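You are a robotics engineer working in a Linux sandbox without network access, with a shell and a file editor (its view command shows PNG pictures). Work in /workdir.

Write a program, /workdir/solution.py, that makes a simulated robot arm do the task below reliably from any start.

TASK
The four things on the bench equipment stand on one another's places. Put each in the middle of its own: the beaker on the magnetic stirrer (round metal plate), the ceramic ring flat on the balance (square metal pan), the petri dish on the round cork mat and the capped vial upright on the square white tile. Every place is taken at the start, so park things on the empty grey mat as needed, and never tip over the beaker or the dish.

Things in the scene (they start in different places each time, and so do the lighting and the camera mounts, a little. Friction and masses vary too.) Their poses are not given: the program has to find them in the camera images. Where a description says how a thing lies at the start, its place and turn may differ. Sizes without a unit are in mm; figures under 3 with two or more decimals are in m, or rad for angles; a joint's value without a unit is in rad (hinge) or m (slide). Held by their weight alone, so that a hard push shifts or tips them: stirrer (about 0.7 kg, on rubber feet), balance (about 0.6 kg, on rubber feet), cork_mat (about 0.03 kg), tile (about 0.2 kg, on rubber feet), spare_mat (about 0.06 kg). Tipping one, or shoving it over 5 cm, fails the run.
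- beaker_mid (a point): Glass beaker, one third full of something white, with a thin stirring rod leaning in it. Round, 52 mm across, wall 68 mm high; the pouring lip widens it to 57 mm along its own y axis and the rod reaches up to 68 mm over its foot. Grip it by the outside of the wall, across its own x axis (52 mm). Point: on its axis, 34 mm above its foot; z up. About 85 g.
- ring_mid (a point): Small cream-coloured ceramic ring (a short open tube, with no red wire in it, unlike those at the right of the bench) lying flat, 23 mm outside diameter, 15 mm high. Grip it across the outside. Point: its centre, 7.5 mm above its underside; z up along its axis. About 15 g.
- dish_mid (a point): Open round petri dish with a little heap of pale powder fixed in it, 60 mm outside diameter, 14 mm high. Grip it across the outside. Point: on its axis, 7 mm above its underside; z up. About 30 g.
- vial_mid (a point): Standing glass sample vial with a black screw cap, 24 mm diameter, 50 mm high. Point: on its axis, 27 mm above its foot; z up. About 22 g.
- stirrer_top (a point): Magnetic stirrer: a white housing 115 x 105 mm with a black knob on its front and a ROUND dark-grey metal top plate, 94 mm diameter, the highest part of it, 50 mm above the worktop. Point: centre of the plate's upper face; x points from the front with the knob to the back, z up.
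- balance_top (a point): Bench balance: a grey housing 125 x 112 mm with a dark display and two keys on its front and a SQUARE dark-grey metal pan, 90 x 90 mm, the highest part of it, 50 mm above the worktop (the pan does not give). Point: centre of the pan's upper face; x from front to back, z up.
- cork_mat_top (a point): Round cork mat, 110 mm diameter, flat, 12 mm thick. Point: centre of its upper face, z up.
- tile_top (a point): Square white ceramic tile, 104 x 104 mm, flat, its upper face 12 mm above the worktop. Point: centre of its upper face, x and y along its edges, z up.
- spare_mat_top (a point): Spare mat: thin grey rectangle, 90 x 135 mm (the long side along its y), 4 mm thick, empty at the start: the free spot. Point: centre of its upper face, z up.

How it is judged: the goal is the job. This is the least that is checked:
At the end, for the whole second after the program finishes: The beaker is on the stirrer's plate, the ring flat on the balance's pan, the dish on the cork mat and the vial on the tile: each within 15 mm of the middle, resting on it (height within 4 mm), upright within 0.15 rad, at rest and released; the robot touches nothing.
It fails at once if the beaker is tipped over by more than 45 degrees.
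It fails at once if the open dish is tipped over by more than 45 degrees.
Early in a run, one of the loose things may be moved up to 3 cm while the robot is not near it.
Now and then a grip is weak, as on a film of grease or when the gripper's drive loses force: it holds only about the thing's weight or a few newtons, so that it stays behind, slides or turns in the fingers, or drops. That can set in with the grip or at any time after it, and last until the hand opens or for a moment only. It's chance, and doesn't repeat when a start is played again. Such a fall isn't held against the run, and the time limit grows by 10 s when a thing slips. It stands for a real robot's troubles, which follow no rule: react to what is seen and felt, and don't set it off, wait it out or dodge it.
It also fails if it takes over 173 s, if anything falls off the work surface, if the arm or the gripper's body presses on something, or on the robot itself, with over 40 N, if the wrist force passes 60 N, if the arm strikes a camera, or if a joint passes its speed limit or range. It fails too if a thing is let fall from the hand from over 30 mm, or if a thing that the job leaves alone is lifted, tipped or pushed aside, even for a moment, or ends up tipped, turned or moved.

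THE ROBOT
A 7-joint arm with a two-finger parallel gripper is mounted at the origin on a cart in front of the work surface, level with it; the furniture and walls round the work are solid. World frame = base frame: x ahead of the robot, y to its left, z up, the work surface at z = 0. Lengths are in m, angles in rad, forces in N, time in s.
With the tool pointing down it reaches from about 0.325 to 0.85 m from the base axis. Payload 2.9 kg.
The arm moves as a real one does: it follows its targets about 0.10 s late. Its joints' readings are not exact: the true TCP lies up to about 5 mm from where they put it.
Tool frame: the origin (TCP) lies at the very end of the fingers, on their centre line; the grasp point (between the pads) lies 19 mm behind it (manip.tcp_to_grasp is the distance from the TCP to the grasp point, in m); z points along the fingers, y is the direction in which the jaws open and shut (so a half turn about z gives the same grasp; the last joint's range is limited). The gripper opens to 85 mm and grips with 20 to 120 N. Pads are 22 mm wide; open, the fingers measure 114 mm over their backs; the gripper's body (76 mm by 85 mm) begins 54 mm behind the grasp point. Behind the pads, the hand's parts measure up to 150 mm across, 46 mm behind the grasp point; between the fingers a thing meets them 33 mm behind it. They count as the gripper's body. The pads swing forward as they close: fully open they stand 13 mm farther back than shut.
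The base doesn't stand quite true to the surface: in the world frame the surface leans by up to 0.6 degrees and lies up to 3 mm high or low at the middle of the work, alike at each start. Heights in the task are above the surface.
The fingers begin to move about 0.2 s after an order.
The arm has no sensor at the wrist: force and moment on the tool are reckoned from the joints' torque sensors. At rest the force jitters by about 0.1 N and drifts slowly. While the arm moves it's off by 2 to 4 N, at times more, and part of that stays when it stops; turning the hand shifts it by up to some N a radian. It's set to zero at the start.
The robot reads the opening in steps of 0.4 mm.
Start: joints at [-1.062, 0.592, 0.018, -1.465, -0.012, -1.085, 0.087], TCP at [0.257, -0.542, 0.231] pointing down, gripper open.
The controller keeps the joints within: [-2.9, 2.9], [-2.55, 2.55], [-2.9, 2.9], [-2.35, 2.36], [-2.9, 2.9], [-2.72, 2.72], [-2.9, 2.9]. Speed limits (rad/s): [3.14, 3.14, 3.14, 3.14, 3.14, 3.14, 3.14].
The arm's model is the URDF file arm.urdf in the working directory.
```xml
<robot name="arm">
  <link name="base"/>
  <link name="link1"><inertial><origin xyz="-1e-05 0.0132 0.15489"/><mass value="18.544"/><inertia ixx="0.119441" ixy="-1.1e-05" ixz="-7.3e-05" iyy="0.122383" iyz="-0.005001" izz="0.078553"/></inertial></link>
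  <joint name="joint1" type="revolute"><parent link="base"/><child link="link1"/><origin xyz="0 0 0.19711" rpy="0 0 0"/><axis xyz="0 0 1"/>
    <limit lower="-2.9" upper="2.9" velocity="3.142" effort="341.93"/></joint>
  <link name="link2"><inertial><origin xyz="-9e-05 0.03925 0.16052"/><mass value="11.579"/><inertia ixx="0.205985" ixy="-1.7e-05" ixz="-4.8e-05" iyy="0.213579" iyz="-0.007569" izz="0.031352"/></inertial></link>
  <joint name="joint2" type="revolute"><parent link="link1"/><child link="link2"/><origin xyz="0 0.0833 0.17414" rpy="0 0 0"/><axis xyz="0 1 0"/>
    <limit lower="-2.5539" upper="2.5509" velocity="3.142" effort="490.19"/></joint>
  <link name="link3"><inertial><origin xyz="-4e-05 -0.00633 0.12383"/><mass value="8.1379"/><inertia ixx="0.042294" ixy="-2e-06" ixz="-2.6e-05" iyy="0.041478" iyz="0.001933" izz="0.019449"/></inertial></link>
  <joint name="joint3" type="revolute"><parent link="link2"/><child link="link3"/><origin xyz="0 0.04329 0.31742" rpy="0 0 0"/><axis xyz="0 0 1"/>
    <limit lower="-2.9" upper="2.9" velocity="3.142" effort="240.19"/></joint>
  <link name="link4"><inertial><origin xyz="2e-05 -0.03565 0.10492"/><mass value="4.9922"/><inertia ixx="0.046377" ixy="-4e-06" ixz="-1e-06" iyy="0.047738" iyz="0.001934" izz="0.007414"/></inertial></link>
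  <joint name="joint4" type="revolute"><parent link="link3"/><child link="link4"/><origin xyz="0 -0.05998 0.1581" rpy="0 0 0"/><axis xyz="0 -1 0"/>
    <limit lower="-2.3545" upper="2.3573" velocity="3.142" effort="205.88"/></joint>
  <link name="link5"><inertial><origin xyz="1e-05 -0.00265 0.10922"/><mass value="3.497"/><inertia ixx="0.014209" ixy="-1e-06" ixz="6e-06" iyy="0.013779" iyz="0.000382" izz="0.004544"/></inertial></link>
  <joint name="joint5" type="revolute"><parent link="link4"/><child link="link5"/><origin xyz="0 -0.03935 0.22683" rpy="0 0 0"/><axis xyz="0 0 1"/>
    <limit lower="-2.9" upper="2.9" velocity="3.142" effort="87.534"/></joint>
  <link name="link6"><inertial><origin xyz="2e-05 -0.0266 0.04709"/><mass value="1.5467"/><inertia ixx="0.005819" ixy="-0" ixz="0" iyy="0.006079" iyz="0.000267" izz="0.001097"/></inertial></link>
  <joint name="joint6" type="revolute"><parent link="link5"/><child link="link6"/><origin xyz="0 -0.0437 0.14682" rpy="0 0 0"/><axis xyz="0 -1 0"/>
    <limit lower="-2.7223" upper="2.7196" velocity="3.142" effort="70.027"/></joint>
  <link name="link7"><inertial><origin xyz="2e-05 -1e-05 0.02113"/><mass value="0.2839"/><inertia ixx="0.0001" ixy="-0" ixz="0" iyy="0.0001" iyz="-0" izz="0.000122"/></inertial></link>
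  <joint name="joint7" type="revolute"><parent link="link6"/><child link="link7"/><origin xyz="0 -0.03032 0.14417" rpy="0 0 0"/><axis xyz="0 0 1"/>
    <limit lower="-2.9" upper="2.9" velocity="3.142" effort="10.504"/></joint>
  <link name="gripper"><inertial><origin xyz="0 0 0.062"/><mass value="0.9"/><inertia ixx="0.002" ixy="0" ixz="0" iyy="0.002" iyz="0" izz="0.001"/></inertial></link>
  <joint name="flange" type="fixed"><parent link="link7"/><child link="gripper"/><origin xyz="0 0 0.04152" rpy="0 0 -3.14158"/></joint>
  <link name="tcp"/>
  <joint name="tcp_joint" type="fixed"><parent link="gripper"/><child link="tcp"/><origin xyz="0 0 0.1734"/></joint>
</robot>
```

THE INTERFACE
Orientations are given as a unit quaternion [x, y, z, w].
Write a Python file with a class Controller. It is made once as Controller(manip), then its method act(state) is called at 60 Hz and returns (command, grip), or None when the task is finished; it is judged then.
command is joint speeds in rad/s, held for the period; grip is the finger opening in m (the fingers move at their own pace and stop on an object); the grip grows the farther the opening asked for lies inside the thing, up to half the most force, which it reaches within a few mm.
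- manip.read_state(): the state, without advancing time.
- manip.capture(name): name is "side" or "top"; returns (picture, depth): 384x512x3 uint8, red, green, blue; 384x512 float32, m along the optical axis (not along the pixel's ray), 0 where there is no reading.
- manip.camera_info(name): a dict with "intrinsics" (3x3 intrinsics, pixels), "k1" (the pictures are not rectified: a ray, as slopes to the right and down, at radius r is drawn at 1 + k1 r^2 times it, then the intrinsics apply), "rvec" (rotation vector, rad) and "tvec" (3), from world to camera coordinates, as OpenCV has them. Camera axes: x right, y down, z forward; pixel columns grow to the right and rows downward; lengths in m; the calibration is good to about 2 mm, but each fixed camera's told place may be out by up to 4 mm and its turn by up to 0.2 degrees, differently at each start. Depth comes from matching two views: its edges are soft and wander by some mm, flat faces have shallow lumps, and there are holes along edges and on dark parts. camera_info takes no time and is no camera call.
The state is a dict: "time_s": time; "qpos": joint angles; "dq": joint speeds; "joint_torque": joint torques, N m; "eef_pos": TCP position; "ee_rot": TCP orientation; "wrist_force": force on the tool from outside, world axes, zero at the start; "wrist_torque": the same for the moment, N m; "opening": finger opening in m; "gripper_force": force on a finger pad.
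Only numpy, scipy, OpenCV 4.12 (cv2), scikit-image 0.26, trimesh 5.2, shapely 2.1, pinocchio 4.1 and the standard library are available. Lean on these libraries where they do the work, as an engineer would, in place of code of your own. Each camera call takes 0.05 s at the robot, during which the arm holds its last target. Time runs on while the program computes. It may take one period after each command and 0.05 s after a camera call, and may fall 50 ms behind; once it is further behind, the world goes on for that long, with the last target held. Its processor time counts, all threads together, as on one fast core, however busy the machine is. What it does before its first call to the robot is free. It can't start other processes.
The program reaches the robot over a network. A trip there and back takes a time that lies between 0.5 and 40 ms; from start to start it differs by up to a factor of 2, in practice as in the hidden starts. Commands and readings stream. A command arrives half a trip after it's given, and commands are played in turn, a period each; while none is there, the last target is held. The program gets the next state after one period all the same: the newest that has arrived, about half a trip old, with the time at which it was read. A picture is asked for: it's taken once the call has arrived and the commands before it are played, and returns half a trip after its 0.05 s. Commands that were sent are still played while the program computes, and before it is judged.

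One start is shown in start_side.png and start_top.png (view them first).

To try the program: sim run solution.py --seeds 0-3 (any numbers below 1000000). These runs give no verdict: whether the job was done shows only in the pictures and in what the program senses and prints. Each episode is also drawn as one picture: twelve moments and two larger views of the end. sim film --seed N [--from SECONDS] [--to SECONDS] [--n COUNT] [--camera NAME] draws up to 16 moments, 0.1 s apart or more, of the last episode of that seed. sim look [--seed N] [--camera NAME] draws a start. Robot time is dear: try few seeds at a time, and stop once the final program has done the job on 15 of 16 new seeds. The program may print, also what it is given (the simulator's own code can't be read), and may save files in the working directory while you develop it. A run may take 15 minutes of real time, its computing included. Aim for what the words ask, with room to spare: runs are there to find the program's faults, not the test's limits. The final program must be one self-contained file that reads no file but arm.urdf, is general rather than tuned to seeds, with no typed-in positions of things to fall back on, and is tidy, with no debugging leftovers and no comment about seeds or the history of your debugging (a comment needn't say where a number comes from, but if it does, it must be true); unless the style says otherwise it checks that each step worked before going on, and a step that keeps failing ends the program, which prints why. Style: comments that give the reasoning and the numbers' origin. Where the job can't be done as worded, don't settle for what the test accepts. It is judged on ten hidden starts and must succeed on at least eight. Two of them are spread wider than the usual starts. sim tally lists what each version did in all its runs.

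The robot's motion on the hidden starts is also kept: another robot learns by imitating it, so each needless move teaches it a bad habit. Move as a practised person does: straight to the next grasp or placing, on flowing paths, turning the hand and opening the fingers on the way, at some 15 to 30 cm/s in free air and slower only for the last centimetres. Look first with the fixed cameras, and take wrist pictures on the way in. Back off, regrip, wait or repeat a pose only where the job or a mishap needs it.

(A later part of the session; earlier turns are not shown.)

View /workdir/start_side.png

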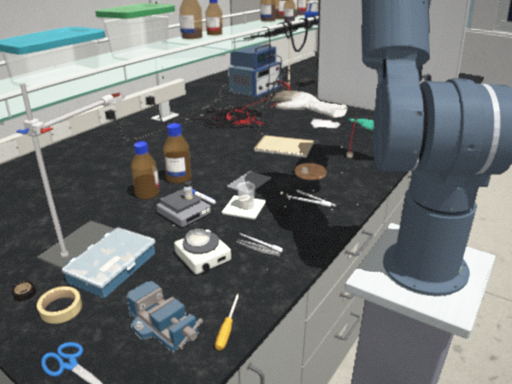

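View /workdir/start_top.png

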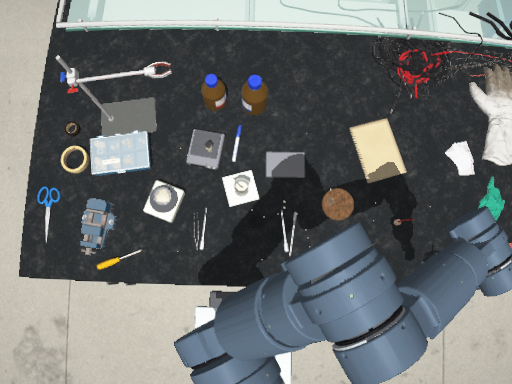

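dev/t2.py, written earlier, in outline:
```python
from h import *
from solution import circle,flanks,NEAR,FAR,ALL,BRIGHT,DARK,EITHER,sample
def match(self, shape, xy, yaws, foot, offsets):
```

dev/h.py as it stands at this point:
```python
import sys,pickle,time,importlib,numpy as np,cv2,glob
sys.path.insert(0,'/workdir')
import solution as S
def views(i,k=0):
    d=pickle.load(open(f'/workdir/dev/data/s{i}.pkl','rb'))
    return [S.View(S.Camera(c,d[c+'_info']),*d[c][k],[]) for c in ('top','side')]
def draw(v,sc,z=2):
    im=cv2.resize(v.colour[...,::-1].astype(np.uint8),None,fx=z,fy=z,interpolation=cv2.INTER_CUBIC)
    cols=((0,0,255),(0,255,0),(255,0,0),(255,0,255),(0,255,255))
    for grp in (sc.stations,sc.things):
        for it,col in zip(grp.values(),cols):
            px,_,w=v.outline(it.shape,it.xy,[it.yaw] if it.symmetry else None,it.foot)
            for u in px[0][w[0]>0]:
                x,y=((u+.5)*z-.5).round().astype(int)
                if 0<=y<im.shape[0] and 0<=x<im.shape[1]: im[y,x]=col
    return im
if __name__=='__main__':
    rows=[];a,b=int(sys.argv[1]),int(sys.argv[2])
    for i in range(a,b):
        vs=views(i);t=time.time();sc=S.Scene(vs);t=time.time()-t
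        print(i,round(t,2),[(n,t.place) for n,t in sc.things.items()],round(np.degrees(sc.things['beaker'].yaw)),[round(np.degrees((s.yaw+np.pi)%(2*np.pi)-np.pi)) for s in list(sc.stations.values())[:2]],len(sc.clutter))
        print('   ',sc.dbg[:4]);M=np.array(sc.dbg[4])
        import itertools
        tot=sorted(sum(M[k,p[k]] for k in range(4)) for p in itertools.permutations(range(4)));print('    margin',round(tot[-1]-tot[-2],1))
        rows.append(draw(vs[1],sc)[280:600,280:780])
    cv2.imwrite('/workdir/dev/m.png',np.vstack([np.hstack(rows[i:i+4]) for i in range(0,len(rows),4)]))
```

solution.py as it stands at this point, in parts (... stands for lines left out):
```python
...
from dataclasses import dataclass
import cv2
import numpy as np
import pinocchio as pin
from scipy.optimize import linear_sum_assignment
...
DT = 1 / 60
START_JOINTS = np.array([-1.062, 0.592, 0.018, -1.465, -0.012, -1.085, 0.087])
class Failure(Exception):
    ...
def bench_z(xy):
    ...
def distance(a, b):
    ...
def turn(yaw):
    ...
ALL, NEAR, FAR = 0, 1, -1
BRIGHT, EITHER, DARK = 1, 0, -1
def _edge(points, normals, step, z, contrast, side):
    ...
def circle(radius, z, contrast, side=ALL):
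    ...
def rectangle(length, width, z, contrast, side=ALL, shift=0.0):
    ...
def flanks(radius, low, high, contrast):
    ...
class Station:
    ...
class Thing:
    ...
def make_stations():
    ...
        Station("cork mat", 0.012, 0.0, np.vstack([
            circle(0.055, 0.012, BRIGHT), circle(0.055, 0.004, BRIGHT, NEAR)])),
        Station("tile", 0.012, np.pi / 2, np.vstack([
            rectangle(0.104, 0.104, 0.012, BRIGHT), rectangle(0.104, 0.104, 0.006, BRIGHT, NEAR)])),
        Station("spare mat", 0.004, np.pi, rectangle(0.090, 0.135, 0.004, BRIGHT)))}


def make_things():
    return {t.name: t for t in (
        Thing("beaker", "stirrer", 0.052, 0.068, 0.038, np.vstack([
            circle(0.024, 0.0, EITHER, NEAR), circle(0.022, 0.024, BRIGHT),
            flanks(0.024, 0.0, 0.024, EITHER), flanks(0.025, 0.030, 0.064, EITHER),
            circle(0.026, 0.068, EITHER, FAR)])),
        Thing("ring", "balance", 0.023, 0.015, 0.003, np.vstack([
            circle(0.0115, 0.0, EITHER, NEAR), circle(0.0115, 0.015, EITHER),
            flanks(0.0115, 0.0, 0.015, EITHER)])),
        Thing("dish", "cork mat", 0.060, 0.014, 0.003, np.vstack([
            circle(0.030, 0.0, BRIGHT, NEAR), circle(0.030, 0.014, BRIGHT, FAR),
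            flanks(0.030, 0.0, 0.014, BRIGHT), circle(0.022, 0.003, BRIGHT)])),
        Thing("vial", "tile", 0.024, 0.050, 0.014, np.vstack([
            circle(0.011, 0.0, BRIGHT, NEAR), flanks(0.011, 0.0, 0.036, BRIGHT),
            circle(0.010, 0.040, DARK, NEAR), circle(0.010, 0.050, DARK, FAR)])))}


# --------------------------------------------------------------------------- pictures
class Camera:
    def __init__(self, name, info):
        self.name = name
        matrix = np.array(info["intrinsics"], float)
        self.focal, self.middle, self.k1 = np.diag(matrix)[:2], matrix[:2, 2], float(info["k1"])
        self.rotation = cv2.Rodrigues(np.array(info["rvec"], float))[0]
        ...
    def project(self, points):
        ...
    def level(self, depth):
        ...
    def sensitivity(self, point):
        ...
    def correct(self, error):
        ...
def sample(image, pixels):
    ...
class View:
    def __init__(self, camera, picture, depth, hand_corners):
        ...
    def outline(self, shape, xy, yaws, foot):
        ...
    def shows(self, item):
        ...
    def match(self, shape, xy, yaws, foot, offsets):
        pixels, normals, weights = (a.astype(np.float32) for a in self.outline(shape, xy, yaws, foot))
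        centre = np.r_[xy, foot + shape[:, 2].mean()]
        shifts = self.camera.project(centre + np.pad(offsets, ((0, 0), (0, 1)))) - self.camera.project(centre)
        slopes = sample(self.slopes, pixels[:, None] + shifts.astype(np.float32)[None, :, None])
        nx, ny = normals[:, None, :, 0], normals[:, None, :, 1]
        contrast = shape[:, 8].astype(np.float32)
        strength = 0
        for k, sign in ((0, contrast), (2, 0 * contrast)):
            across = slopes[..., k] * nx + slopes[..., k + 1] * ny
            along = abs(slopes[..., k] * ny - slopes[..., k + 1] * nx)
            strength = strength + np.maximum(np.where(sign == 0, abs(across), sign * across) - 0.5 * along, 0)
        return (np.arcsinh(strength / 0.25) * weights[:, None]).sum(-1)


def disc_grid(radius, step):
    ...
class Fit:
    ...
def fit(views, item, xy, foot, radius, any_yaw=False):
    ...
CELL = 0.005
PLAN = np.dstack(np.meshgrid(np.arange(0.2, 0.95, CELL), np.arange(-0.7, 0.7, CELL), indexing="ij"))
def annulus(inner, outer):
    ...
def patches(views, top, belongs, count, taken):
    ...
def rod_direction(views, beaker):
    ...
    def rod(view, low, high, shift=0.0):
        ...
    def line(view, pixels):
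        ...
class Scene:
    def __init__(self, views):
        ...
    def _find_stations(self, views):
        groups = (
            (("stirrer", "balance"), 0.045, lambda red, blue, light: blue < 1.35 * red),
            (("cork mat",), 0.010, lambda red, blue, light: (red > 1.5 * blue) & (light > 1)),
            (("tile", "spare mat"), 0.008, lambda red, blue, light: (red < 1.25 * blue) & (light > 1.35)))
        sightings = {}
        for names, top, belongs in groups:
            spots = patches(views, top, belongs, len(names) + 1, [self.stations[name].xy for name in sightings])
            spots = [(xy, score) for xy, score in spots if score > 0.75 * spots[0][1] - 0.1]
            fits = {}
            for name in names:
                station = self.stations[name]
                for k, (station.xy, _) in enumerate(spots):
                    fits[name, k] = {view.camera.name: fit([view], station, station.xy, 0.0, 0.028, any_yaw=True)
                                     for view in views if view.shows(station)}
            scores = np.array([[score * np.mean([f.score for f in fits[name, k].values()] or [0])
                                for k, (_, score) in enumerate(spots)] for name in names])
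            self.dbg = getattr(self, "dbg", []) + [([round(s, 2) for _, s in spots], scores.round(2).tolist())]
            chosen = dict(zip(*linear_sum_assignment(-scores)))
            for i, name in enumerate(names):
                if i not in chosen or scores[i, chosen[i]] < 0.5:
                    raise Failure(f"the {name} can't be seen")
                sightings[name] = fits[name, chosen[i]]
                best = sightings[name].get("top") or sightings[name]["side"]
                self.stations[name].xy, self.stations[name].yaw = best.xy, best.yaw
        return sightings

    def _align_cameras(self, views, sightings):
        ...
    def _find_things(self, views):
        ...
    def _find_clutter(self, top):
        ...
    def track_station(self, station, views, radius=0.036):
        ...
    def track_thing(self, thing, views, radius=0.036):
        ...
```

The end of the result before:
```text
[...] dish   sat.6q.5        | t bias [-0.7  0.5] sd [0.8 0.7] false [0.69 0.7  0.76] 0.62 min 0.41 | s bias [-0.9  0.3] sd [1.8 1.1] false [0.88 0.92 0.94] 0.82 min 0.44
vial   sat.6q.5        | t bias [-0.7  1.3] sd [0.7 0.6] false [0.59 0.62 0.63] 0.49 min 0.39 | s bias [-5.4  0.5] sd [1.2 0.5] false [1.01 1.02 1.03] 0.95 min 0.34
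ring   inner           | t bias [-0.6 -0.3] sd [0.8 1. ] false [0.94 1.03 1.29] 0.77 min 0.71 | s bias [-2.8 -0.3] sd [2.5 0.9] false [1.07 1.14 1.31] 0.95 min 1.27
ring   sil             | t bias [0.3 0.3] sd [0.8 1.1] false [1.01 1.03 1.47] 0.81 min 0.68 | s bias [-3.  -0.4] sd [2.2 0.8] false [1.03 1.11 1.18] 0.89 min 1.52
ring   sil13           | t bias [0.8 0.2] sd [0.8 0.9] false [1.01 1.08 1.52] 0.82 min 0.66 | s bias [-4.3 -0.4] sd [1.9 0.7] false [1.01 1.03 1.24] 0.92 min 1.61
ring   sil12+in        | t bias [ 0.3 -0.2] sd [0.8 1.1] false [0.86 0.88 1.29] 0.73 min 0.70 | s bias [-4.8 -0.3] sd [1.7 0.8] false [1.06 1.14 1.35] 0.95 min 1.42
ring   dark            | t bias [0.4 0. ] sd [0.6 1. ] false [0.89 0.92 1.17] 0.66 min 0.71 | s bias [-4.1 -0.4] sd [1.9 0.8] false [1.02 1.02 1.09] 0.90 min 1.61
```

```bash
cd /workdir/dev; cat > t3.py <<'E'
from t2 import *
np.set_printoptions(precision=2,suppress=True)
P.update(b=.8,q=.5,c=1.2)
def mk(n,g):
    g={k:v*1e-3 for k,v in g.items()}
    if n=='beaker': s=[circle(g['r0'],g['z0'],0,NEAR),circle(g['r1'],g['z1'],1),flanks(g['r0'],g['z0'],g['z1'],0),flanks(g['r3'],.03,.064,0),circle(g['r4'],g['z2'],1,FAR)]
    if n=='ring': s=[circle(g['r0'],g['z0'],0,NEAR),circle(g['r1'],g['z1'],0,FAR),flanks(g['r0'],g['z0'],.014,0)]
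    if n=='dish': s=[circle(g['r0'],g['z0'],1,NEAR),circle(g['r1'],g['z1'],1,FAR),flanks(g['r0'],0,.014,1),circle(g['r3'],g['z2'],1,FAR)]
    if n=='vial': s=[circle(g['r0'],g['z0'],1,NEAR),flanks(g['r0'],g['z0'],.038,1),circle(g['r1'],g['z1'],-1,NEAR),circle(g['r3'],g['z2'],-1,FAR)]
    return np.vstack(s)
G=dict(beaker=dict(r0=24,z0=0,r1=22,z1=24,r3=25,r4=26,z2=68),ring=dict(r0=11.5,z0=0,r1=11.5,z1=15),dish=dict(r0=30,z0=0,r1=30,z1=14,r3=22,z2=3),vial=dict(r0=11,z0=0,r1=10,z1=40,r3=10,z2=50))
for n,g in G.items():
    for it in range(2):
        sh=mk(n,g)
        for vs,sc in D:
            t=sc.things[n];t.shape=sh
            if t.seen_from_above: t.xy=S.fit(vs[:1],t,t.xy,t.foot,0).xy
        def sco(g):
            sh=mk(n,g);return np.mean([v.match(sh,sc.things[n].xy,None,sc.things[n].foot,np.zeros((1,2)))[0,0]*(1+c) for vs,sc in D if sc.things[n].seen_from_above for c,v in enumerate(vs)])
        ev(n,sh,f'it{it}')
        for rep in range(2):
            for k in g: g[k]=max((g[k]+d for d in np.arange(-2,2.1,.5)),key=lambda x:sco({**g,k:x}))
    ev(n,mk(n,g),'end');print({k:float(v) for k,v in g.items()})
E
python3 t3.py
```

```text
beaker it0             | t bias [0.  0.3] sd [0.3 1.2] false [1.13 1.32 1.53] 0.80 min 0.38 | s bias [-4.5  0.8] sd [1.5 1.8] false [0.98 0.98 1.  ] 0.92 min 0.84
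beaker it1             | t bias [-0.1 -0.1] sd [0.4 0.4] false [1.03 1.19 1.24] 0.74 min 0.42 | s bias [-0.7  0.5] sd [2.1 1.8] false [0.95 0.96 0.96] 0.77 min 0.89
beaker end             | t bias [-0.4 -0. ] sd [0.9 0.9] false [1.06 1.21 1.22] 0.75 min 0.42 | s bias [-0.1  0.5] sd [2.2 2. ] false [0.95 0.98 0.99] 0.76 min 0.88
{'r0': 23.0, 'z0': 1.5, 'r1': 21.5, 'z1': 27.5, 'r3': 24.5, 'r4': 27.5, 'z2': 69.5}
ring   it0             | t bias [0. 0.] sd [0. 0.] false [0.63 0.67 0.76] 0.46 min 0.50 | s bias [-2.1  0.1] sd [2.1 1.4] false [0.98 0.98 1.12] 0.77 min 1.08
ring   it1             | t bias [0. 0.] sd [0. 0.] false [0.6  0.63 0.71] 0.47 min 0.45 | s bias [0.4 0. ] sd [2.1 1.2] false [0.91 0.92 0.95] 0.69 min 1.17
ring   end             | t bias [0. 0.] sd [0. 0.] false [0.6  0.63 0.71] 0.47 min 0.45 | s bias [0.4 0. ] sd [2.1 1.2] false [0.91 0.92 0.95] 0.69 min 1.17
{'r0': 11.5, 'z0': 2.0, 'r1': 11.0, 'z1': 15.5}
dish   it0             | t bias [0. 0.] sd [0. 0.] false [0.71 0.75 0.86] 0.60 min 1.30 | s bias [-4.1  0.2] sd [2.  1.2] false [0.98 1.   1.  ] 0.90 min 1.61
dish   it1             | t bias [-0.1 -0.1] sd [0.6 0.6] false [0.69 0.72 0.73] 0.60 min 1.36 | s bias [-0.6 -1.4] sd [1.9 1.6] false [0.9  0.9  0.99] 0.78 min 1.71
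dish   end             | t bias [-0.  0.] sd [0.4 0.3] false [0.7  0.72 0.73] 0.59 min 1.36 | s bias [ 0.5 -1.4] sd [1.9 1.7] false [0.91 0.91 0.97] 0.79 min 1.71
{'r0': 28.5, 'z0': 4.0, 'r1': 30.5, 'z1': 16.0, 'r3': 26.5, 'z2': 4.5}
vial   it0             | t bias [0. 0.] sd [0. 0.] false [0.45 0.51 0.62] 0.40 min 1.17 | s bias [-5.6  0.8] sd [1.1 1.1] false [1.   1.   1.02] 0.95 min 1.01
vial   it1             | t bias [0. 0.] sd [0. 0.] false [0.35 0.35 0.36] 0.27 min 1.39 | s bias [-0.4 -0.2] sd [1.8 0.9] false [0.9  0.91 0.92] 0.78 min 1.11
vial   end             | t bias [0.  0.2] sd [0.3 0.4] false [0.39 0.39 0.43] 0.33 min 1.26 | s bias [ 0.3 -0.2] sd [1.7 0.9] false [0.89 0.9  0.91] 0.75 min 1.29
{'r0': 11.0, 'z0': 3.5, 'r1': 8.0, 'z1': 44.5, 'r3': 2.0, 'z2': 58.0}
```

```bash
cd /workdir; python3 - <<'E'
s=open('solution.py').read()
a=s.index('def make_things');b=s.index('# --------------------------------------------------------------------------- pictures')
s=s[:a]+'''def make_things():
    return {t.name: t for t in (
        Thing("beaker", "stirrer", 0.052, 0.068, 0.038, np.vstack([
            circle(0.023, 0.0015, EITHER, NEAR), circle(0.0215, 0.0275, BRIGHT),
            flanks(0.023, 0.0015, 0.0275, EITHER), flanks(0.0245, 0.030, 0.064, EITHER),
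            circle(0.0275, 0.0695, BRIGHT, FAR)])),
        Thing("ring", "balance", 0.023, 0.015, 0.003, np.vstack([
            circle(0.0115, 0.002, EITHER, NEAR), circle(0.011, 0.0155, EITHER, FAR),
            flanks(0.0115, 0.002, 0.014, EITHER)])),
        Thing("dish", "cork mat", 0.060, 0.014, 0.003, np.vstack([
            circle(0.0285, 0.004, BRIGHT, NEAR), circle(0.0305, 0.016, BRIGHT, FAR),
            flanks(0.0285, 0.0, 0.014, BRIGHT), circle(0.0265, 0.0045, BRIGHT, FAR)])),
        Thing("vial", "tile", 0.024, 0.050, 0.014, np.vstack([
            circle(0.011, 0.0035, BRIGHT, NEAR), flanks(0.011, 0.0035, 0.038, BRIGHT),
            circle(0.0085, 0.0445, DARK, NEAR), circle(0.0085, 0.052, DARK, FAR)])))}


'''+s[b:]
s=s.replace('''            strength = strength + np.maximum(np.where(sign == 0, abs(across), sign * across) - 0.5 * along, 0)
        return (np.arcsinh(strength / 0.25) * weights[:, None]).sum(-1)
''','''            strength = strength + np.maximum(np.where(sign == 0, abs(across), sign * across) - 0.8 * along, 0)
        support = np.arcsinh(strength / 0.25)
        mean = (support * weights[:, None]).sum(-1)
        return mean - 0.5 * np.sqrt(((support - mean[..., None]) ** 2 * weights[:, None]).sum(-1))
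''')
s=s.replace("[[score * np.mean(","[[(score - 0.35) * np.mean(").replace("scores[i, chosen[i]] < 0.5","scores[i, chosen[i]] < 0.1")
s+='''
    def obstacles(self, without=()):
        points = [self.clutter]
        for item in (*self.stations.values(), *self.things.values()):
            if item in without:
                continue
            local = item.shape[:, :3]
            if isinstance(item, Station):
                local = np.vstack([local, np.pad(disc_grid(0.04, 0.013), ((0, 0), (0, 1)), constant_values=item.top)])
            else:
                local = circle(item.width / 2, item.height, EITHER)[:, :3]
            if item.name == "beaker":
                local = np.vstack([local, [[0.023, 0, 0.09], [0.034, 0, 0.11]]])
            points.append(local @ turn(item.yaw).T + np.r_[item.xy, item.foot])
        return np.vstack(points)

    def next_move(self, hand_xy):
        """The first move of the shortest way to finish: (thing, station), or None when done."""
        def finish(where, at, depth):
            waiting = [t for t in self.things.values() if where[t.name][0] != t.goal
                       or distance(where[t.name][1], self.stations[t.goal].xy) > OFF_MIDDLE]
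            taken = {place: name for name, (place, _) in where.items()}
            moves = [(t, t.goal) for t in waiting if taken.get(t.goal, t.name) == t.name]
            if not moves and "spare mat" not in taken:
                moves = [(t, "spare mat") for t in waiting]
            best = (np.inf if waiting else 0.0, None)
            for thing, place in moves:
                source, target = where[thing.name][1], self.stations[place].xy
                cost = distance(at, source) + distance(source, target) + CARRY_RISK[thing.name]
                cost += 1.0 * (depth == 0 and not thing.seen_from_above)
                cost += finish({**where, thing.name: (place, target)}, target, depth + 1)[0]
                if cost < best[0]:
                    best = (cost, (thing, self.stations[place]))
            return best

        cost, move = finish({t.name: (t.place, t.xy) for t in self.things.values()}, hand_xy, 0)
        if cost == np.inf:
            raise Failure("no place is free")
        return move


OFF_MIDDLE = 0.010
CARRY_RISK = {"beaker": 0.4, "vial": 0.3, "ring": 0.15, "dish": 0.0}

# --------------------------------------------------------------------------- the hand and its paths
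MAX_OPENING = 0.085
FREE_SPEED = 0.28
RISE_SPEED = 0.20
CREEP_SPEED = 0.010
ACCELERATION = 0.9
MARGIN = 0.020


def pointing_down(yaw):
    return turn(yaw) @ np.diag([1.0, -1.0, -1.0])


def pad_setback(opening):
    return np.sqrt(0.057 ** 2 - 0.006 ** 2) - np.sqrt(0.057 ** 2 - (opening / 2 - 0.006) ** 2)


def hand_boxes(opening, held=None):
    """Rows of (half size across the jaws, half size along them, height of the underside over the TCP)."""
    boxes = [(0.013, opening / 2 + 0.015, 0.0), (0.020, max(opening / 2 + 0.033, 0.065), 0.040),
             (0.038, 0.043, 0.070)]
    if held:
        boxes.append((held.width / 2, held.width / 2, pad_setback(held.width) - held.tips))
    return np.array(boxes)


def side_gaps(obstacles, boxes, xy, yaw):
    local = abs((obstacles[:, :2] - xy) @ turn(yaw)[:2, :2])
    return np.linalg.norm(np.maximum(local[:, None] - boxes[:, :2], 0), axis=-1)


def clearance(obstacles, boxes, point, yaw):
    below = np.maximum(point[2] - bench_z(point) + boxes[:, 2] - obstacles[:, 2:], 0)
    return np.hypot(side_gaps(obstacles, boxes, point[:2], yaw), below).min(initial=1.0)


def clear_height(obstacles, boxes, xy, yaw, margin):
    obstacles = obstacles[abs(obstacles[:, :2] - xy).max(axis=1) < 0.11]
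    gaps = side_gaps(obstacles, boxes, xy, yaw)
    needed = obstacles[:, 2:] - boxes[:, 2] + np.sqrt(np.maximum(margin ** 2 - gaps ** 2, 0))
    return bench_z(xy) + needed[gaps < margin].max(initial=margin - boxes[:, 2].min())


def stroke(length, top_speed, creep=None):
    steps, speed, left = [0.0], 0.0, length
    while left > 1e-5:
        speed = min(top_speed, speed + ACCELERATION * DT, np.sqrt(2 * ACCELERATION * left))
        if creep is not None:
            speed = min(speed, CREEP_SPEED + 4.5 * max(left - creep, 0))
        steps.append(min(speed * DT, left))
        left -= steps[-1]
    window = np.hanning(13)[1:-1]
    return np.cumsum(np.convolve(steps, window / window.sum()))


def arch(obstacles, boxes, start, end, yaws, creep):
    """Returns points, share of the turn at each, and the index at which the last, straight part begins."""
    leave = max(start[2], clear_height(obstacles, boxes[0], start[:2], yaws[0], MARGIN))
    arrive = max(end[2], clear_height(obstacles, boxes[1], end[:2], yaws[1], MARGIN))
    length = max(distance(start, end), 0.17 * abs(yaws[1] - yaws[0]), 1e-4)
    across = stroke(length, FREE_SPEED) / length
    overlap = 9
    cruise = max(start[2], leave + 0.008 * (leave > start[2]), arrive + 0.008)
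    if length < 0.004:
        leave, cruise = start[2], max(start[2], end[2])
    checks = [(k, clear_height(obstacles, boxes[int(k > len(across) / 2)], start[:2] + across[k] * (end - start)[:2],
                               yaws[0] + across[k] * (yaws[1] - yaws[0]), 0.8 * MARGIN))
              for k in range(overlap + 4, len(across) - overlap - 4, 3)]
    for _ in range(25):
        up, down = stroke(cruise - start[2], RISE_SPEED), stroke(cruise - end[2], RISE_SPEED, creep)
        to_arrive = np.searchsorted(down, cruise - arrive)
        across_from = max(np.searchsorted(up, leave - start[2]) - overlap, 0)
        down_from = max(across_from + len(across) - overlap - to_arrive, 0)
        ticks = np.arange(max(len(up), across_from + len(across), down_from + len(down)))
        rise, share, fall = (part[np.clip(ticks - first, 0, len(part) - 1)]
                             for part, first in ((up, 0), (across, across_from), (down, down_from)))
        z = start[2] + rise - fall
        short = max((needed - z[across_from + k] for k, needed in checks), default=0)
        if short <= 0:
            break
        cruise += np.clip(short, 0.004, 0.02)
    return np.c_[start[:2] + share[:, None] * (end - start)[:2], z], share, down_from + to_arrive


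class Arm:
    def __init__(self, joints):
        self.model = pin.buildModelFromUrdf("arm.urdf")
        self.data = self.model.createData()
        self.tcp = self.model.getFrameId("tcp")
        self.joints = joints.copy()
        self.point, self.rotation = self._pose(joints)

    def _pose(self, joints):
        pin.framesForwardKinematics(self.model, self.data, joints)
        return self.data.oMf[self.tcp].translation.copy(), self.data.oMf[self.tcp].rotation.copy()

    def move_to(self, point, rotation):
        joints = self.joints.copy()
        freedom = np.array([1, 1, 0.05, 1, 1, 1, 1])
        for _ in range(3):
            at, turned = self._pose(joints)
            error = np.r_[point - at, pin.log3(rotation @ turned.T)]
            jacobian = pin.computeFrameJacobian(self.model, self.data, joints, self.tcp, pin.LOCAL_WORLD_ALIGNED) * freedom
            joints += freedom * (jacobian.T @ np.linalg.solve(jacobian @ jacobian.T + 1e-6 * np.eye(6), error))
        speeds = (np.clip(joints, self.model.lowerPositionLimit + 0.03, self.model.upperPositionLimit - 0.03) - self.joints) / DT
        speeds /= max(1.0, abs(speeds).max() / 2.5)
        self.joints = self.joints + speeds * DT
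        self.point, self.rotation = np.array(point), rotation
        return speeds


# --------------------------------------------------------------------------- the job
SQUEEZE = 0.0015
TOUCH_FORCE = 5.0
BUMP_FORCE = 20.0


class Mishap(Exception):
    """A step went wrong in a way that a fresh look and another try can mend."""


class Controller:
    def __init__(self, manip):
        self.manip = manip
        self.arm = Arm(START_JOINTS)
        self.cameras = [Camera(name, manip.camera_info(name)) for name in ("top", "side")]
        self.yaw = float(np.arctan2(self.arm.rotation[1, 0], self.arm.rotation[0, 0]))
        self.grip = MAX_OPENING
        self.held = None
        self.state = None
        self.scene = None
        self.usual_force = np.zeros(3)
        self.script = self._job()

    def act(self, state):
        self.state = state
        self.usual_force += 0.06 * (state["wrist_force"] - self.usual_force)
        try:
            return next(self.script), self.grip
        except StopIteration:
            return None
        except Failure as reason:
            print(f"Giving up: {reason}.")
            return None

    def _job(self):
        self.scene = Scene(self._look())
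        mishaps = dict.fromkeys(self.scene.things, 0)
        while True:
            move = self.scene.next_move(self.arm.point)
            if move is None:
                yield from self._withdraw()
                self._survey(self._look())
                if self.scene.next_move(self.arm.point) is None:
                    return
                continue
            thing, station = move
            try:
                yield from self._pick(thing, station)
                yield from self._place(thing, station)
            except Mishap as mishap:
                print(f"{self.state['time_s']:.1f} s: {mishap}.")
                mishaps[thing.name] += 1
                if mishaps[thing.name] > 4:
                    raise Failure(f"the {thing.name} keeps going wrong")
                yield from self._recover(thing)

    def _look(self, names=("top", "side")):
        corners = np.array([(x, y, z) for x in (-1, 1) for y in (-1, 1) for z in (0, 1)], float)
        inner = self.state["opening"] / 2 + 0.008
        parts = [corners * (0.013, 0.009, -0.05) + (0, side * inner, 0) for side in (-1, 1)]
        parts.append(corners * (0.03, 0.075, -0.12) + (0, 0, -0.05))
        parts.append(corners * (0.04, 0.04, -0.2) + (0, 0, -0.07))
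        hand = [part @ self.arm.rotation.T + self.arm.point for part in parts]
        return [View(camera, *self.manip.capture(camera.name), hand)
                for camera in self.cameras if camera.name in names]

    def _survey(self, views, without=None):
        for station in self.scene.stations.values():
            self.scene.track_station(station, views)
        for thing in self.scene.things.values():
            if thing is not without:
                self.scene.track_thing(thing, views)

    def _grip_point(self, thing, xy, foot):
        return np.r_[xy, bench_z(xy) + foot + thing.tips - pad_setback(thing.width)]

    def _choose_yaw(self, thing, point, opening, support, across=None):
        obstacles = self.scene.obstacles(without=(thing, support))
        obstacles = obstacles[abs(obstacles[:, :2] - point[:2]).max(axis=1) < 0.11]
        yaws = self.yaw + np.radians(np.arange(-180, 181, 6))
        cost = abs(yaws - self.yaw) + 100 * (abs(np.arctan2(point[1], point[0]) - yaws) > 2.3)
        cost += [400 * max(0.015 - clearance(obstacles, hand_boxes(opening), point, yaw), 0) for yaw in yaws]
        if across is not None:
            cost += 10 * np.maximum(abs(np.sin(yaws - across)) - 0.1, 0)
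        return float(yaws[cost.argmin()])

    def _fly(self, end, yaw, opening, creep):
        boxes = hand_boxes(self.grip, self.held), hand_boxes(opening, self.held)
        points, shares, straight = arch(self.scene.obstacles(without=(self.held,)), boxes, self.arm.point, end,
                                        (self.yaw, yaw), creep)
        first, first_yaw = self.arm.rotation, self.yaw
        swing = pin.log3(pointing_down(first_yaw) @ first.T)
        for k, (point, share) in enumerate(zip(points, shares)):
            if share > 0.05:
                self.grip = opening
            self.yaw = first_yaw + share * (yaw - first_yaw)
            yield self.arm.move_to(point, turn(self.yaw - first_yaw) @ pin.exp3(share * swing) @ first), k - straight

    def _pressed(self):
        return self.state["wrist_force"][2] - self.usual_force[2] > TOUCH_FORCE

    def _check_motion(self):
        if np.linalg.norm(self.state["wrist_force"] - self.usual_force) > BUMP_FORCE:
            raise Mishap("the hand bumped into something")
        if self.held and self.state["gripper_force"] < 1.0 and self.state["opening"] < self.grip + 0.0006:
            raise Mishap(f"the {self.held.name} slipped from the fingers")

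    def _wait(self, done, seconds):
        for _ in range(round(seconds / DT)):
            if done():
                return True
            yield np.zeros(7)
        return False

    def _pick(self, thing, station):
        opening = min(thing.width + 0.028, MAX_OPENING)
        support = self.scene.stations.get(thing.place)
        for _ in range(4):
            point = self._grip_point(thing, thing.xy, thing.foot)
            yaw = self._choose_yaw(thing, point, opening, support, thing.yaw if thing.name == "beaker" else None)
            for speeds, past in self._fly(point, yaw, opening, 0.0):
                yield speeds
                self._check_motion()
                if past == -1:
                    self.scene.track_thing(thing, self._look(["side"]))
                    if distance(thing.xy, point) > 0.004:
                        break
            else:
                break
        self.grip = thing.width - 0.006
        yield np.zeros(7)
        self._survey(self._look(), without=thing)
        yield from self._wait(lambda: self.state["gripper_force"] > 10 or self.state["opening"] < self.grip + 0.0006, 1.5)
        yield from self._wait(lambda: False, 0.1)
        if self.state["gripper_force"] < 5 or abs(self.state["opening"] - thing.width) > 0.006:
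            raise Mishap(f"the fingers missed the {thing.name}")
        self.grip = self.state["opening"] - SQUEEZE
        self.held, thing.place = thing, None

    def _place(self, thing, station):
        point = self._grip_point(thing, station.xy, station.top) - (0, 0, 0.004)
        first_yaw = self.yaw
        opening = min(thing.width + 0.020, MAX_OPENING)
        yaw = self._choose_yaw(thing, point, opening, station)
        for speeds, past in self._fly(point, yaw, self.grip, 0.0055):
            yield speeds
            if past > 0 and self._pressed():
                break
            self._check_motion()
        thing.xy, thing.foot, thing.place = self.arm.point[:2].copy(), station.top, station.name
        thing.yaw += self.yaw - first_yaw
        thing.seen_from_above = False
        self.held, self.grip = None, opening
        for z in np.linspace(self.arm.point[2], self.state["eef_pos"][2], 4)[1:]:
            yield self.arm.move_to(np.r_[self.arm.point[:2], z], self.arm.rotation)
        self._survey(self._look(), without=thing)
        if not (yield from self._wait(lambda: self.state["opening"] > thing.width + 0.005, 1.5)):
            raise Failure("the fingers don't open")

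    def _withdraw(self):
        start = self.arm.point
        clear = clear_height(self.scene.obstacles(), hand_boxes(self.grip), start[:2], self.yaw, 2 * MARGIN)
        for rise in stroke(max(clear - start[2], 0.0), RISE_SPEED):
            yield self.arm.move_to(start + (0, 0, rise), self.arm.rotation)

    def _recover(self, thing):
        raise Failure("no recovery yet")
        yield
'''
open('solution.py','w').write(s)
E
cat > dev/logger.py <<'E'

# ---- development logging
import pickle as _pk, os as _os, time as _tm
_Base=Controller
class _Manip:
    def __init__(s,m,c): s.m=m;s.c=c
    def __getattr__(s,k): return getattr(s.m,k)
    def capture(s,n):
        r=s.m.capture(n);c=s.c
        c._pics.append(dict(cam=n,t=c.state['time_s'],rgb=r[0],depth=r[1],point=c.arm.point.copy(),rot=c.arm.rotation.copy(),opening=c.state['opening'],
            things={k:(t.xy.copy(),t.foot,t.place,t.yaw) for k,t in c.scene.things.items()} if c.scene else None,
            stations={k:(t.xy.copy(),t.yaw) for k,t in c.scene.stations.items()} if c.scene else None));return r
_tt=Scene.track_thing
_EV=[]
def _track(s,thing,views,*a,**k):
    old=thing.xy.copy();r=_tt(s,thing,views,*a,**k)
    _EV.append((_C.state['time_s'],thing.name,thing.place,[v.camera.name for v in views],old,thing.xy.copy(),r))
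    if distance(old,thing.xy)>.006: print(f'  [{_C.state["time_s"]:.1f}] {thing.name} on {thing.place} seen shifted',((thing.xy-old)*1e3).round(1),r)
    return r
Scene.track_thing=_track
_ts=Scene.track_station
def _track2(s,st,views,*a,**k):
    old=st.xy.copy();r=_ts(s,st,views,*a,**k)
    if distance(old,st.xy)>.005 and _C.scene: print(f'  [{_C.state["time_s"]:.1f}] {st.name} seen shifted',((st.xy-old)*1e3).round(1))
    return r
Scene.track_station=_track2
class Controller(_Base):
    def __init__(s,m):
        global _C
        _C=s;s._log=[];s._pics=[];s._tag='';s._info={c:m.camera_info(c) for c in ('top','side')};s._name=f'/workdir/dev/data/r{_os.getpid()}.pkl';print(s._name)
        super().__init__(_Manip(m,s))
    def _pick(s,thing,*a):
        s._tag='pick '+thing.name;yield from super()._pick(thing,*a)
    def _place(s,thing,st):
        s._tag='place '+thing.name;yield from super()._place(thing,st)
    def _job(s):
        yield from super()._job()
        print('done at',s.state['time_s'],{k:(t.place,round(distance(t.xy,s.scene.stations[t.goal].xy)*1e3,1)) for k,t in s.scene.things.items()})
        if 'EXTRA' in globals(): yield from EXTRA(s)
    def _dump(s): _pk.dump(dict(log=s._log,pics=s._pics,info=s._info,ev=_EV),open(s._name,'wb'))
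    def __del__(s): s._dump()
    def act(s,st):
        t=_tm.process_time()
        try: r=super().act(st)
        except BaseException: s._dump();raise
        s._log.append((st,s.arm.point.copy(),s.grip,s._tag,_tm.process_time()-t,s.arm.joints.copy()))
        if r is None: s._dump()
        return r
E
cat > dev/go.sh <<'E'
#!/bin/bash
# usage: go.sh seeds [extra.py]
cd /workdir; cat solution.py dev/logger.py $2 > dev/run.py
sim run dev/run.py --seeds $1 > dev/run.log 2>&1
python3 - <<'P'
import re,os
t=open('/workdir/dev/run.log').read()
for s,f in re.findall(r'seed (\d+):.*?(/workdir/dev/data/r\d+.pkl)',t,re.S):
    if os.path.exists(f): os.rename(f,f'/workdir/dev/data/run{s}.pkl')
print(re.sub(r'.*(/workdir/dev/data/r|printed:).*\n','',t).replace('(forces smoothed over 0.04 s; joint_speed as a share of its limit)',''))
P
E
chmod +x dev/go.sh
cat > dev/fake.py <<'E'
# offline dry run with a kinematic stand-in for the robot and frozen pictures
from h import *
import os;os.chdir('/workdir')
class M:
    def __init__(s,i): s.d=pickle.load(open(f'/workdir/dev/data/s{i}.pkl','rb'))
    def camera_info(s,c): return s.d[c+'_info']
    def capture(s,c): return s.d[c][0]
class C(S.Controller):
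    def _survey(s,*a,**k): pass
    def _pick(s,t,st):
        s.w=t.width;s.mv.append(t.name+'>'+st.name);yield from super()._pick(t,st)
S.Scene.tt=S.Scene.track_thing
img=np.full((1500,1900,3),255,np.uint8)
for row,i in enumerate(map(int,sys.argv[1:])):
    S.Scene.track_thing=S.Scene.tt
    c=C(M(i));c.mv=[];c.w=0;op=.085;P=[];T=[];V=[]
    for k in range(9000):
        op=max(op+np.clip(c.grip-op,-.002,.002),c.w if c.grip<c.w and op>=c.w else 0)
        t=time.time();r=c.act(dict(time_s=k/60,wrist_force=np.zeros(3),opening=op,gripper_force=20*(op>c.grip+.0005 and op<=c.w),eef_pos=c.arm.point));T.append(time.time()-t)
        S.Scene.track_thing=lambda *a:None
        if r is None:break
        P.append(c.arm.point);V.append(r[0])
    P=np.array(P);sp=np.linalg.norm(np.diff(P,axis=0),axis=1)*60
    print(i,round(k/60,1),c.mv,'vmax',sp.max().round(2),'qd',np.abs(V).max().round(2),np.sort(T)[-8:].round(3),c.arm.joints.round(2))
    if row<5:
        s=np.r_[0,np.cumsum(np.linalg.norm(np.diff(P[:,:2],axis=0),axis=1))]
        cv2.polylines(img,[np.c_[s*480,280+300*row-P[:,2]*480*2].astype(np.int32)],False,(0,0,255));cv2.line(img,(0,280+300*row),(1900,280+300*row),(0,0,0))
        cv2.polylines(img,[np.c_[np.arange(len(sp))*.9,100+300*row-sp*300].astype(np.int32)],False,(255,0,0))
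cv2.imwrite('dev/m.png',img)
E
cd dev; python3 h.py 0 24 | grep -A2 -E '^(8|14|22|20) '; python3 h.py 0 24 | grep margin | sort | head -3; python3 fake.py 0 1 6 11 13 7 19 21
```

View /workdir/dev/m.png

```text
8 0.61 [('beaker', 'cork mat'), ('ring', 'tile'), ('dish', 'stirrer'), ('vial', 'balance')] 244 [13, -5] 1627
    [([0.87, 0.85, 0.59], [[0.93, 0.58, 0.18], [0.75, 0.92, 0.2]]), ([0.82], [[1.3]]), ([0.9, 0.8], [[1.62, 0.55], [0.49, 1.23]]), [[-1.9, -2.5], [-1.4, -2.4], [0.7, 1.3], [0.3, 1.1], [0.6, 0.0]]]
    margin 1.4
--
14 0.56 [('beaker', 'tile'), ('ring', 'cork mat'), ('dish', 'stirrer'), ('vial', 'balance')] 336 [15, 11] 1623
    [([0.89, 0.83, 0.61], [[1.14, 0.26, 0.19], [0.83, 0.29, 0.21]]), ([0.93], [[1.79]]), ([0.78, 0.78], [[0.54, 1.2], [1.16, 0.4]]), [[1.2, -2.3], [-0.1, -0.1], [-0.5, 0.8], [0.2, 0.7]]]
    margin 1.7
--
20 0.63 [('beaker', 'cork mat'), ('ring', 'tile'), ('dish', 'stirrer'), ('vial', 'balance')] 280 [1, 19] 1605
    [([0.89, 0.82, 0.57], [[1.03, 0.34, 0.16], [0.83, 0.5, 0.2]]), ([0.81], [[1.1]]), ([0.85, 0.76], [[1.34, 0.45], [0.55, 0.74]]), [[0.6, 0.2], [0.3, -1.4], [-0.1, 3.5], [0.0, -0.5], [0.1, 0.3]]]
    margin 2.0
--
22 0.57 [('beaker', 'tile'), ('ring', 'cork mat'), ('dish', 'balance'), ('vial', 'stirrer')] 284 [5, 13] 1601
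    [([0.83, 0.82, 0.58], [[0.57, 0.99, 0.17], [0.81, 0.73, 0.19]]), ([0.84], [[1.1]]), ([0.82, 0.76], [[1.29, 0.47], [0.46, 1.1]]), [[-0.8, -1.6], [0.1, 0.7], [1.1, -0.7], [-0.5, 1.1]]]
    margin 1.3
    margin 0.9
    margin 1.1
    margin 1.3
0 36.5 ['ring>spare mat', 'vial>tile', 'ring>balance', 'dish>spare mat', 'beaker>stirrer', 'dish>cork mat'] vmax 0.34 qd 0.95 [0.011 0.011 0.014 0.016 0.016 0.018 0.021 0.639] [ 0.69  0.73  0.02 -1.8  -0.02 -0.62  2.26]
1 33.2 ['dish>spare mat', 'ring>balance', 'vial>tile', 'beaker>stirrer', 'dish>cork mat'] vmax 0.34 qd 0.81 [0.01  0.012 0.012 0.016 0.017 0.017 0.023 0.637] [-0.61  0.74  0.02 -1.78 -0.02 -0.63  0.76]
6 39.8 ['dish>spare mat', 'ring>balance', 'dish>cork mat', 'beaker>spare mat', 'vial>tile', 'beaker>stirrer'] vmax 0.34 qd 1.84 [0.01  0.013 0.014 0.016 0.019 0.02  0.02  0.622] [-0.73  0.54  0.02 -1.7  -0.01 -0.9  -1.46]
11 39.4 ['vial>spare mat', 'beaker>stirrer', 'vial>tile', 'dish>spare mat', 'ring>balance', 'dish>cork mat'] vmax 0.34 qd 1.09 [0.01  0.01  0.013 0.016 0.018 0.019 0.02  0.638] [-0.65  0.65  0.02 -2.   -0.03 -0.49 -0.32]
13 28.1 ['dish>spare mat', 'beaker>stirrer', 'vial>tile', 'ring>balance', 'dish>cork mat'] vmax 0.34 qd 1.93 [0.01  0.01  0.012 0.014 0.014 0.017 0.018 0.676] [ 0.29  0.83  0.02 -1.54 -0.02 -0.77 -0.12]
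7 33.7 ['dish>spare mat', 'ring>balance', 'dish>cork mat', 'vial>spare mat', 'beaker>stirrer', 'vial>tile'] vmax 0.34 qd 1.51 [0.011 0.013 0.013 0.014 0.015 0.015 0.016 0.648] [-0.38  0.71  0.02 -1.69 -0.02 -0.75 -0.06]
19 31.5 ['beaker>spare mat', 'vial>tile', 'ring>balance', 'dish>cork mat', 'beaker>stirrer'] vmax 0.34 qd 0.88 [0.01  0.011 0.012 0.014 0.018 0.018 0.02  0.612] [-0.67  0.47  0.02 -1.82 -0.01 -0.85  0.9 ]
21 30.3 ['dish>spare mat', 'beaker>stirrer', 'vial>tile', 'ring>balance', 'dish>cork mat'] vmax 0.34 qd 0.9 [0.009 0.011 0.012 0.016 0.016 0.017 0.018 0.646] [ 0.69  0.82  0.02 -1.56 -0.02 -0.76  2.16]
```

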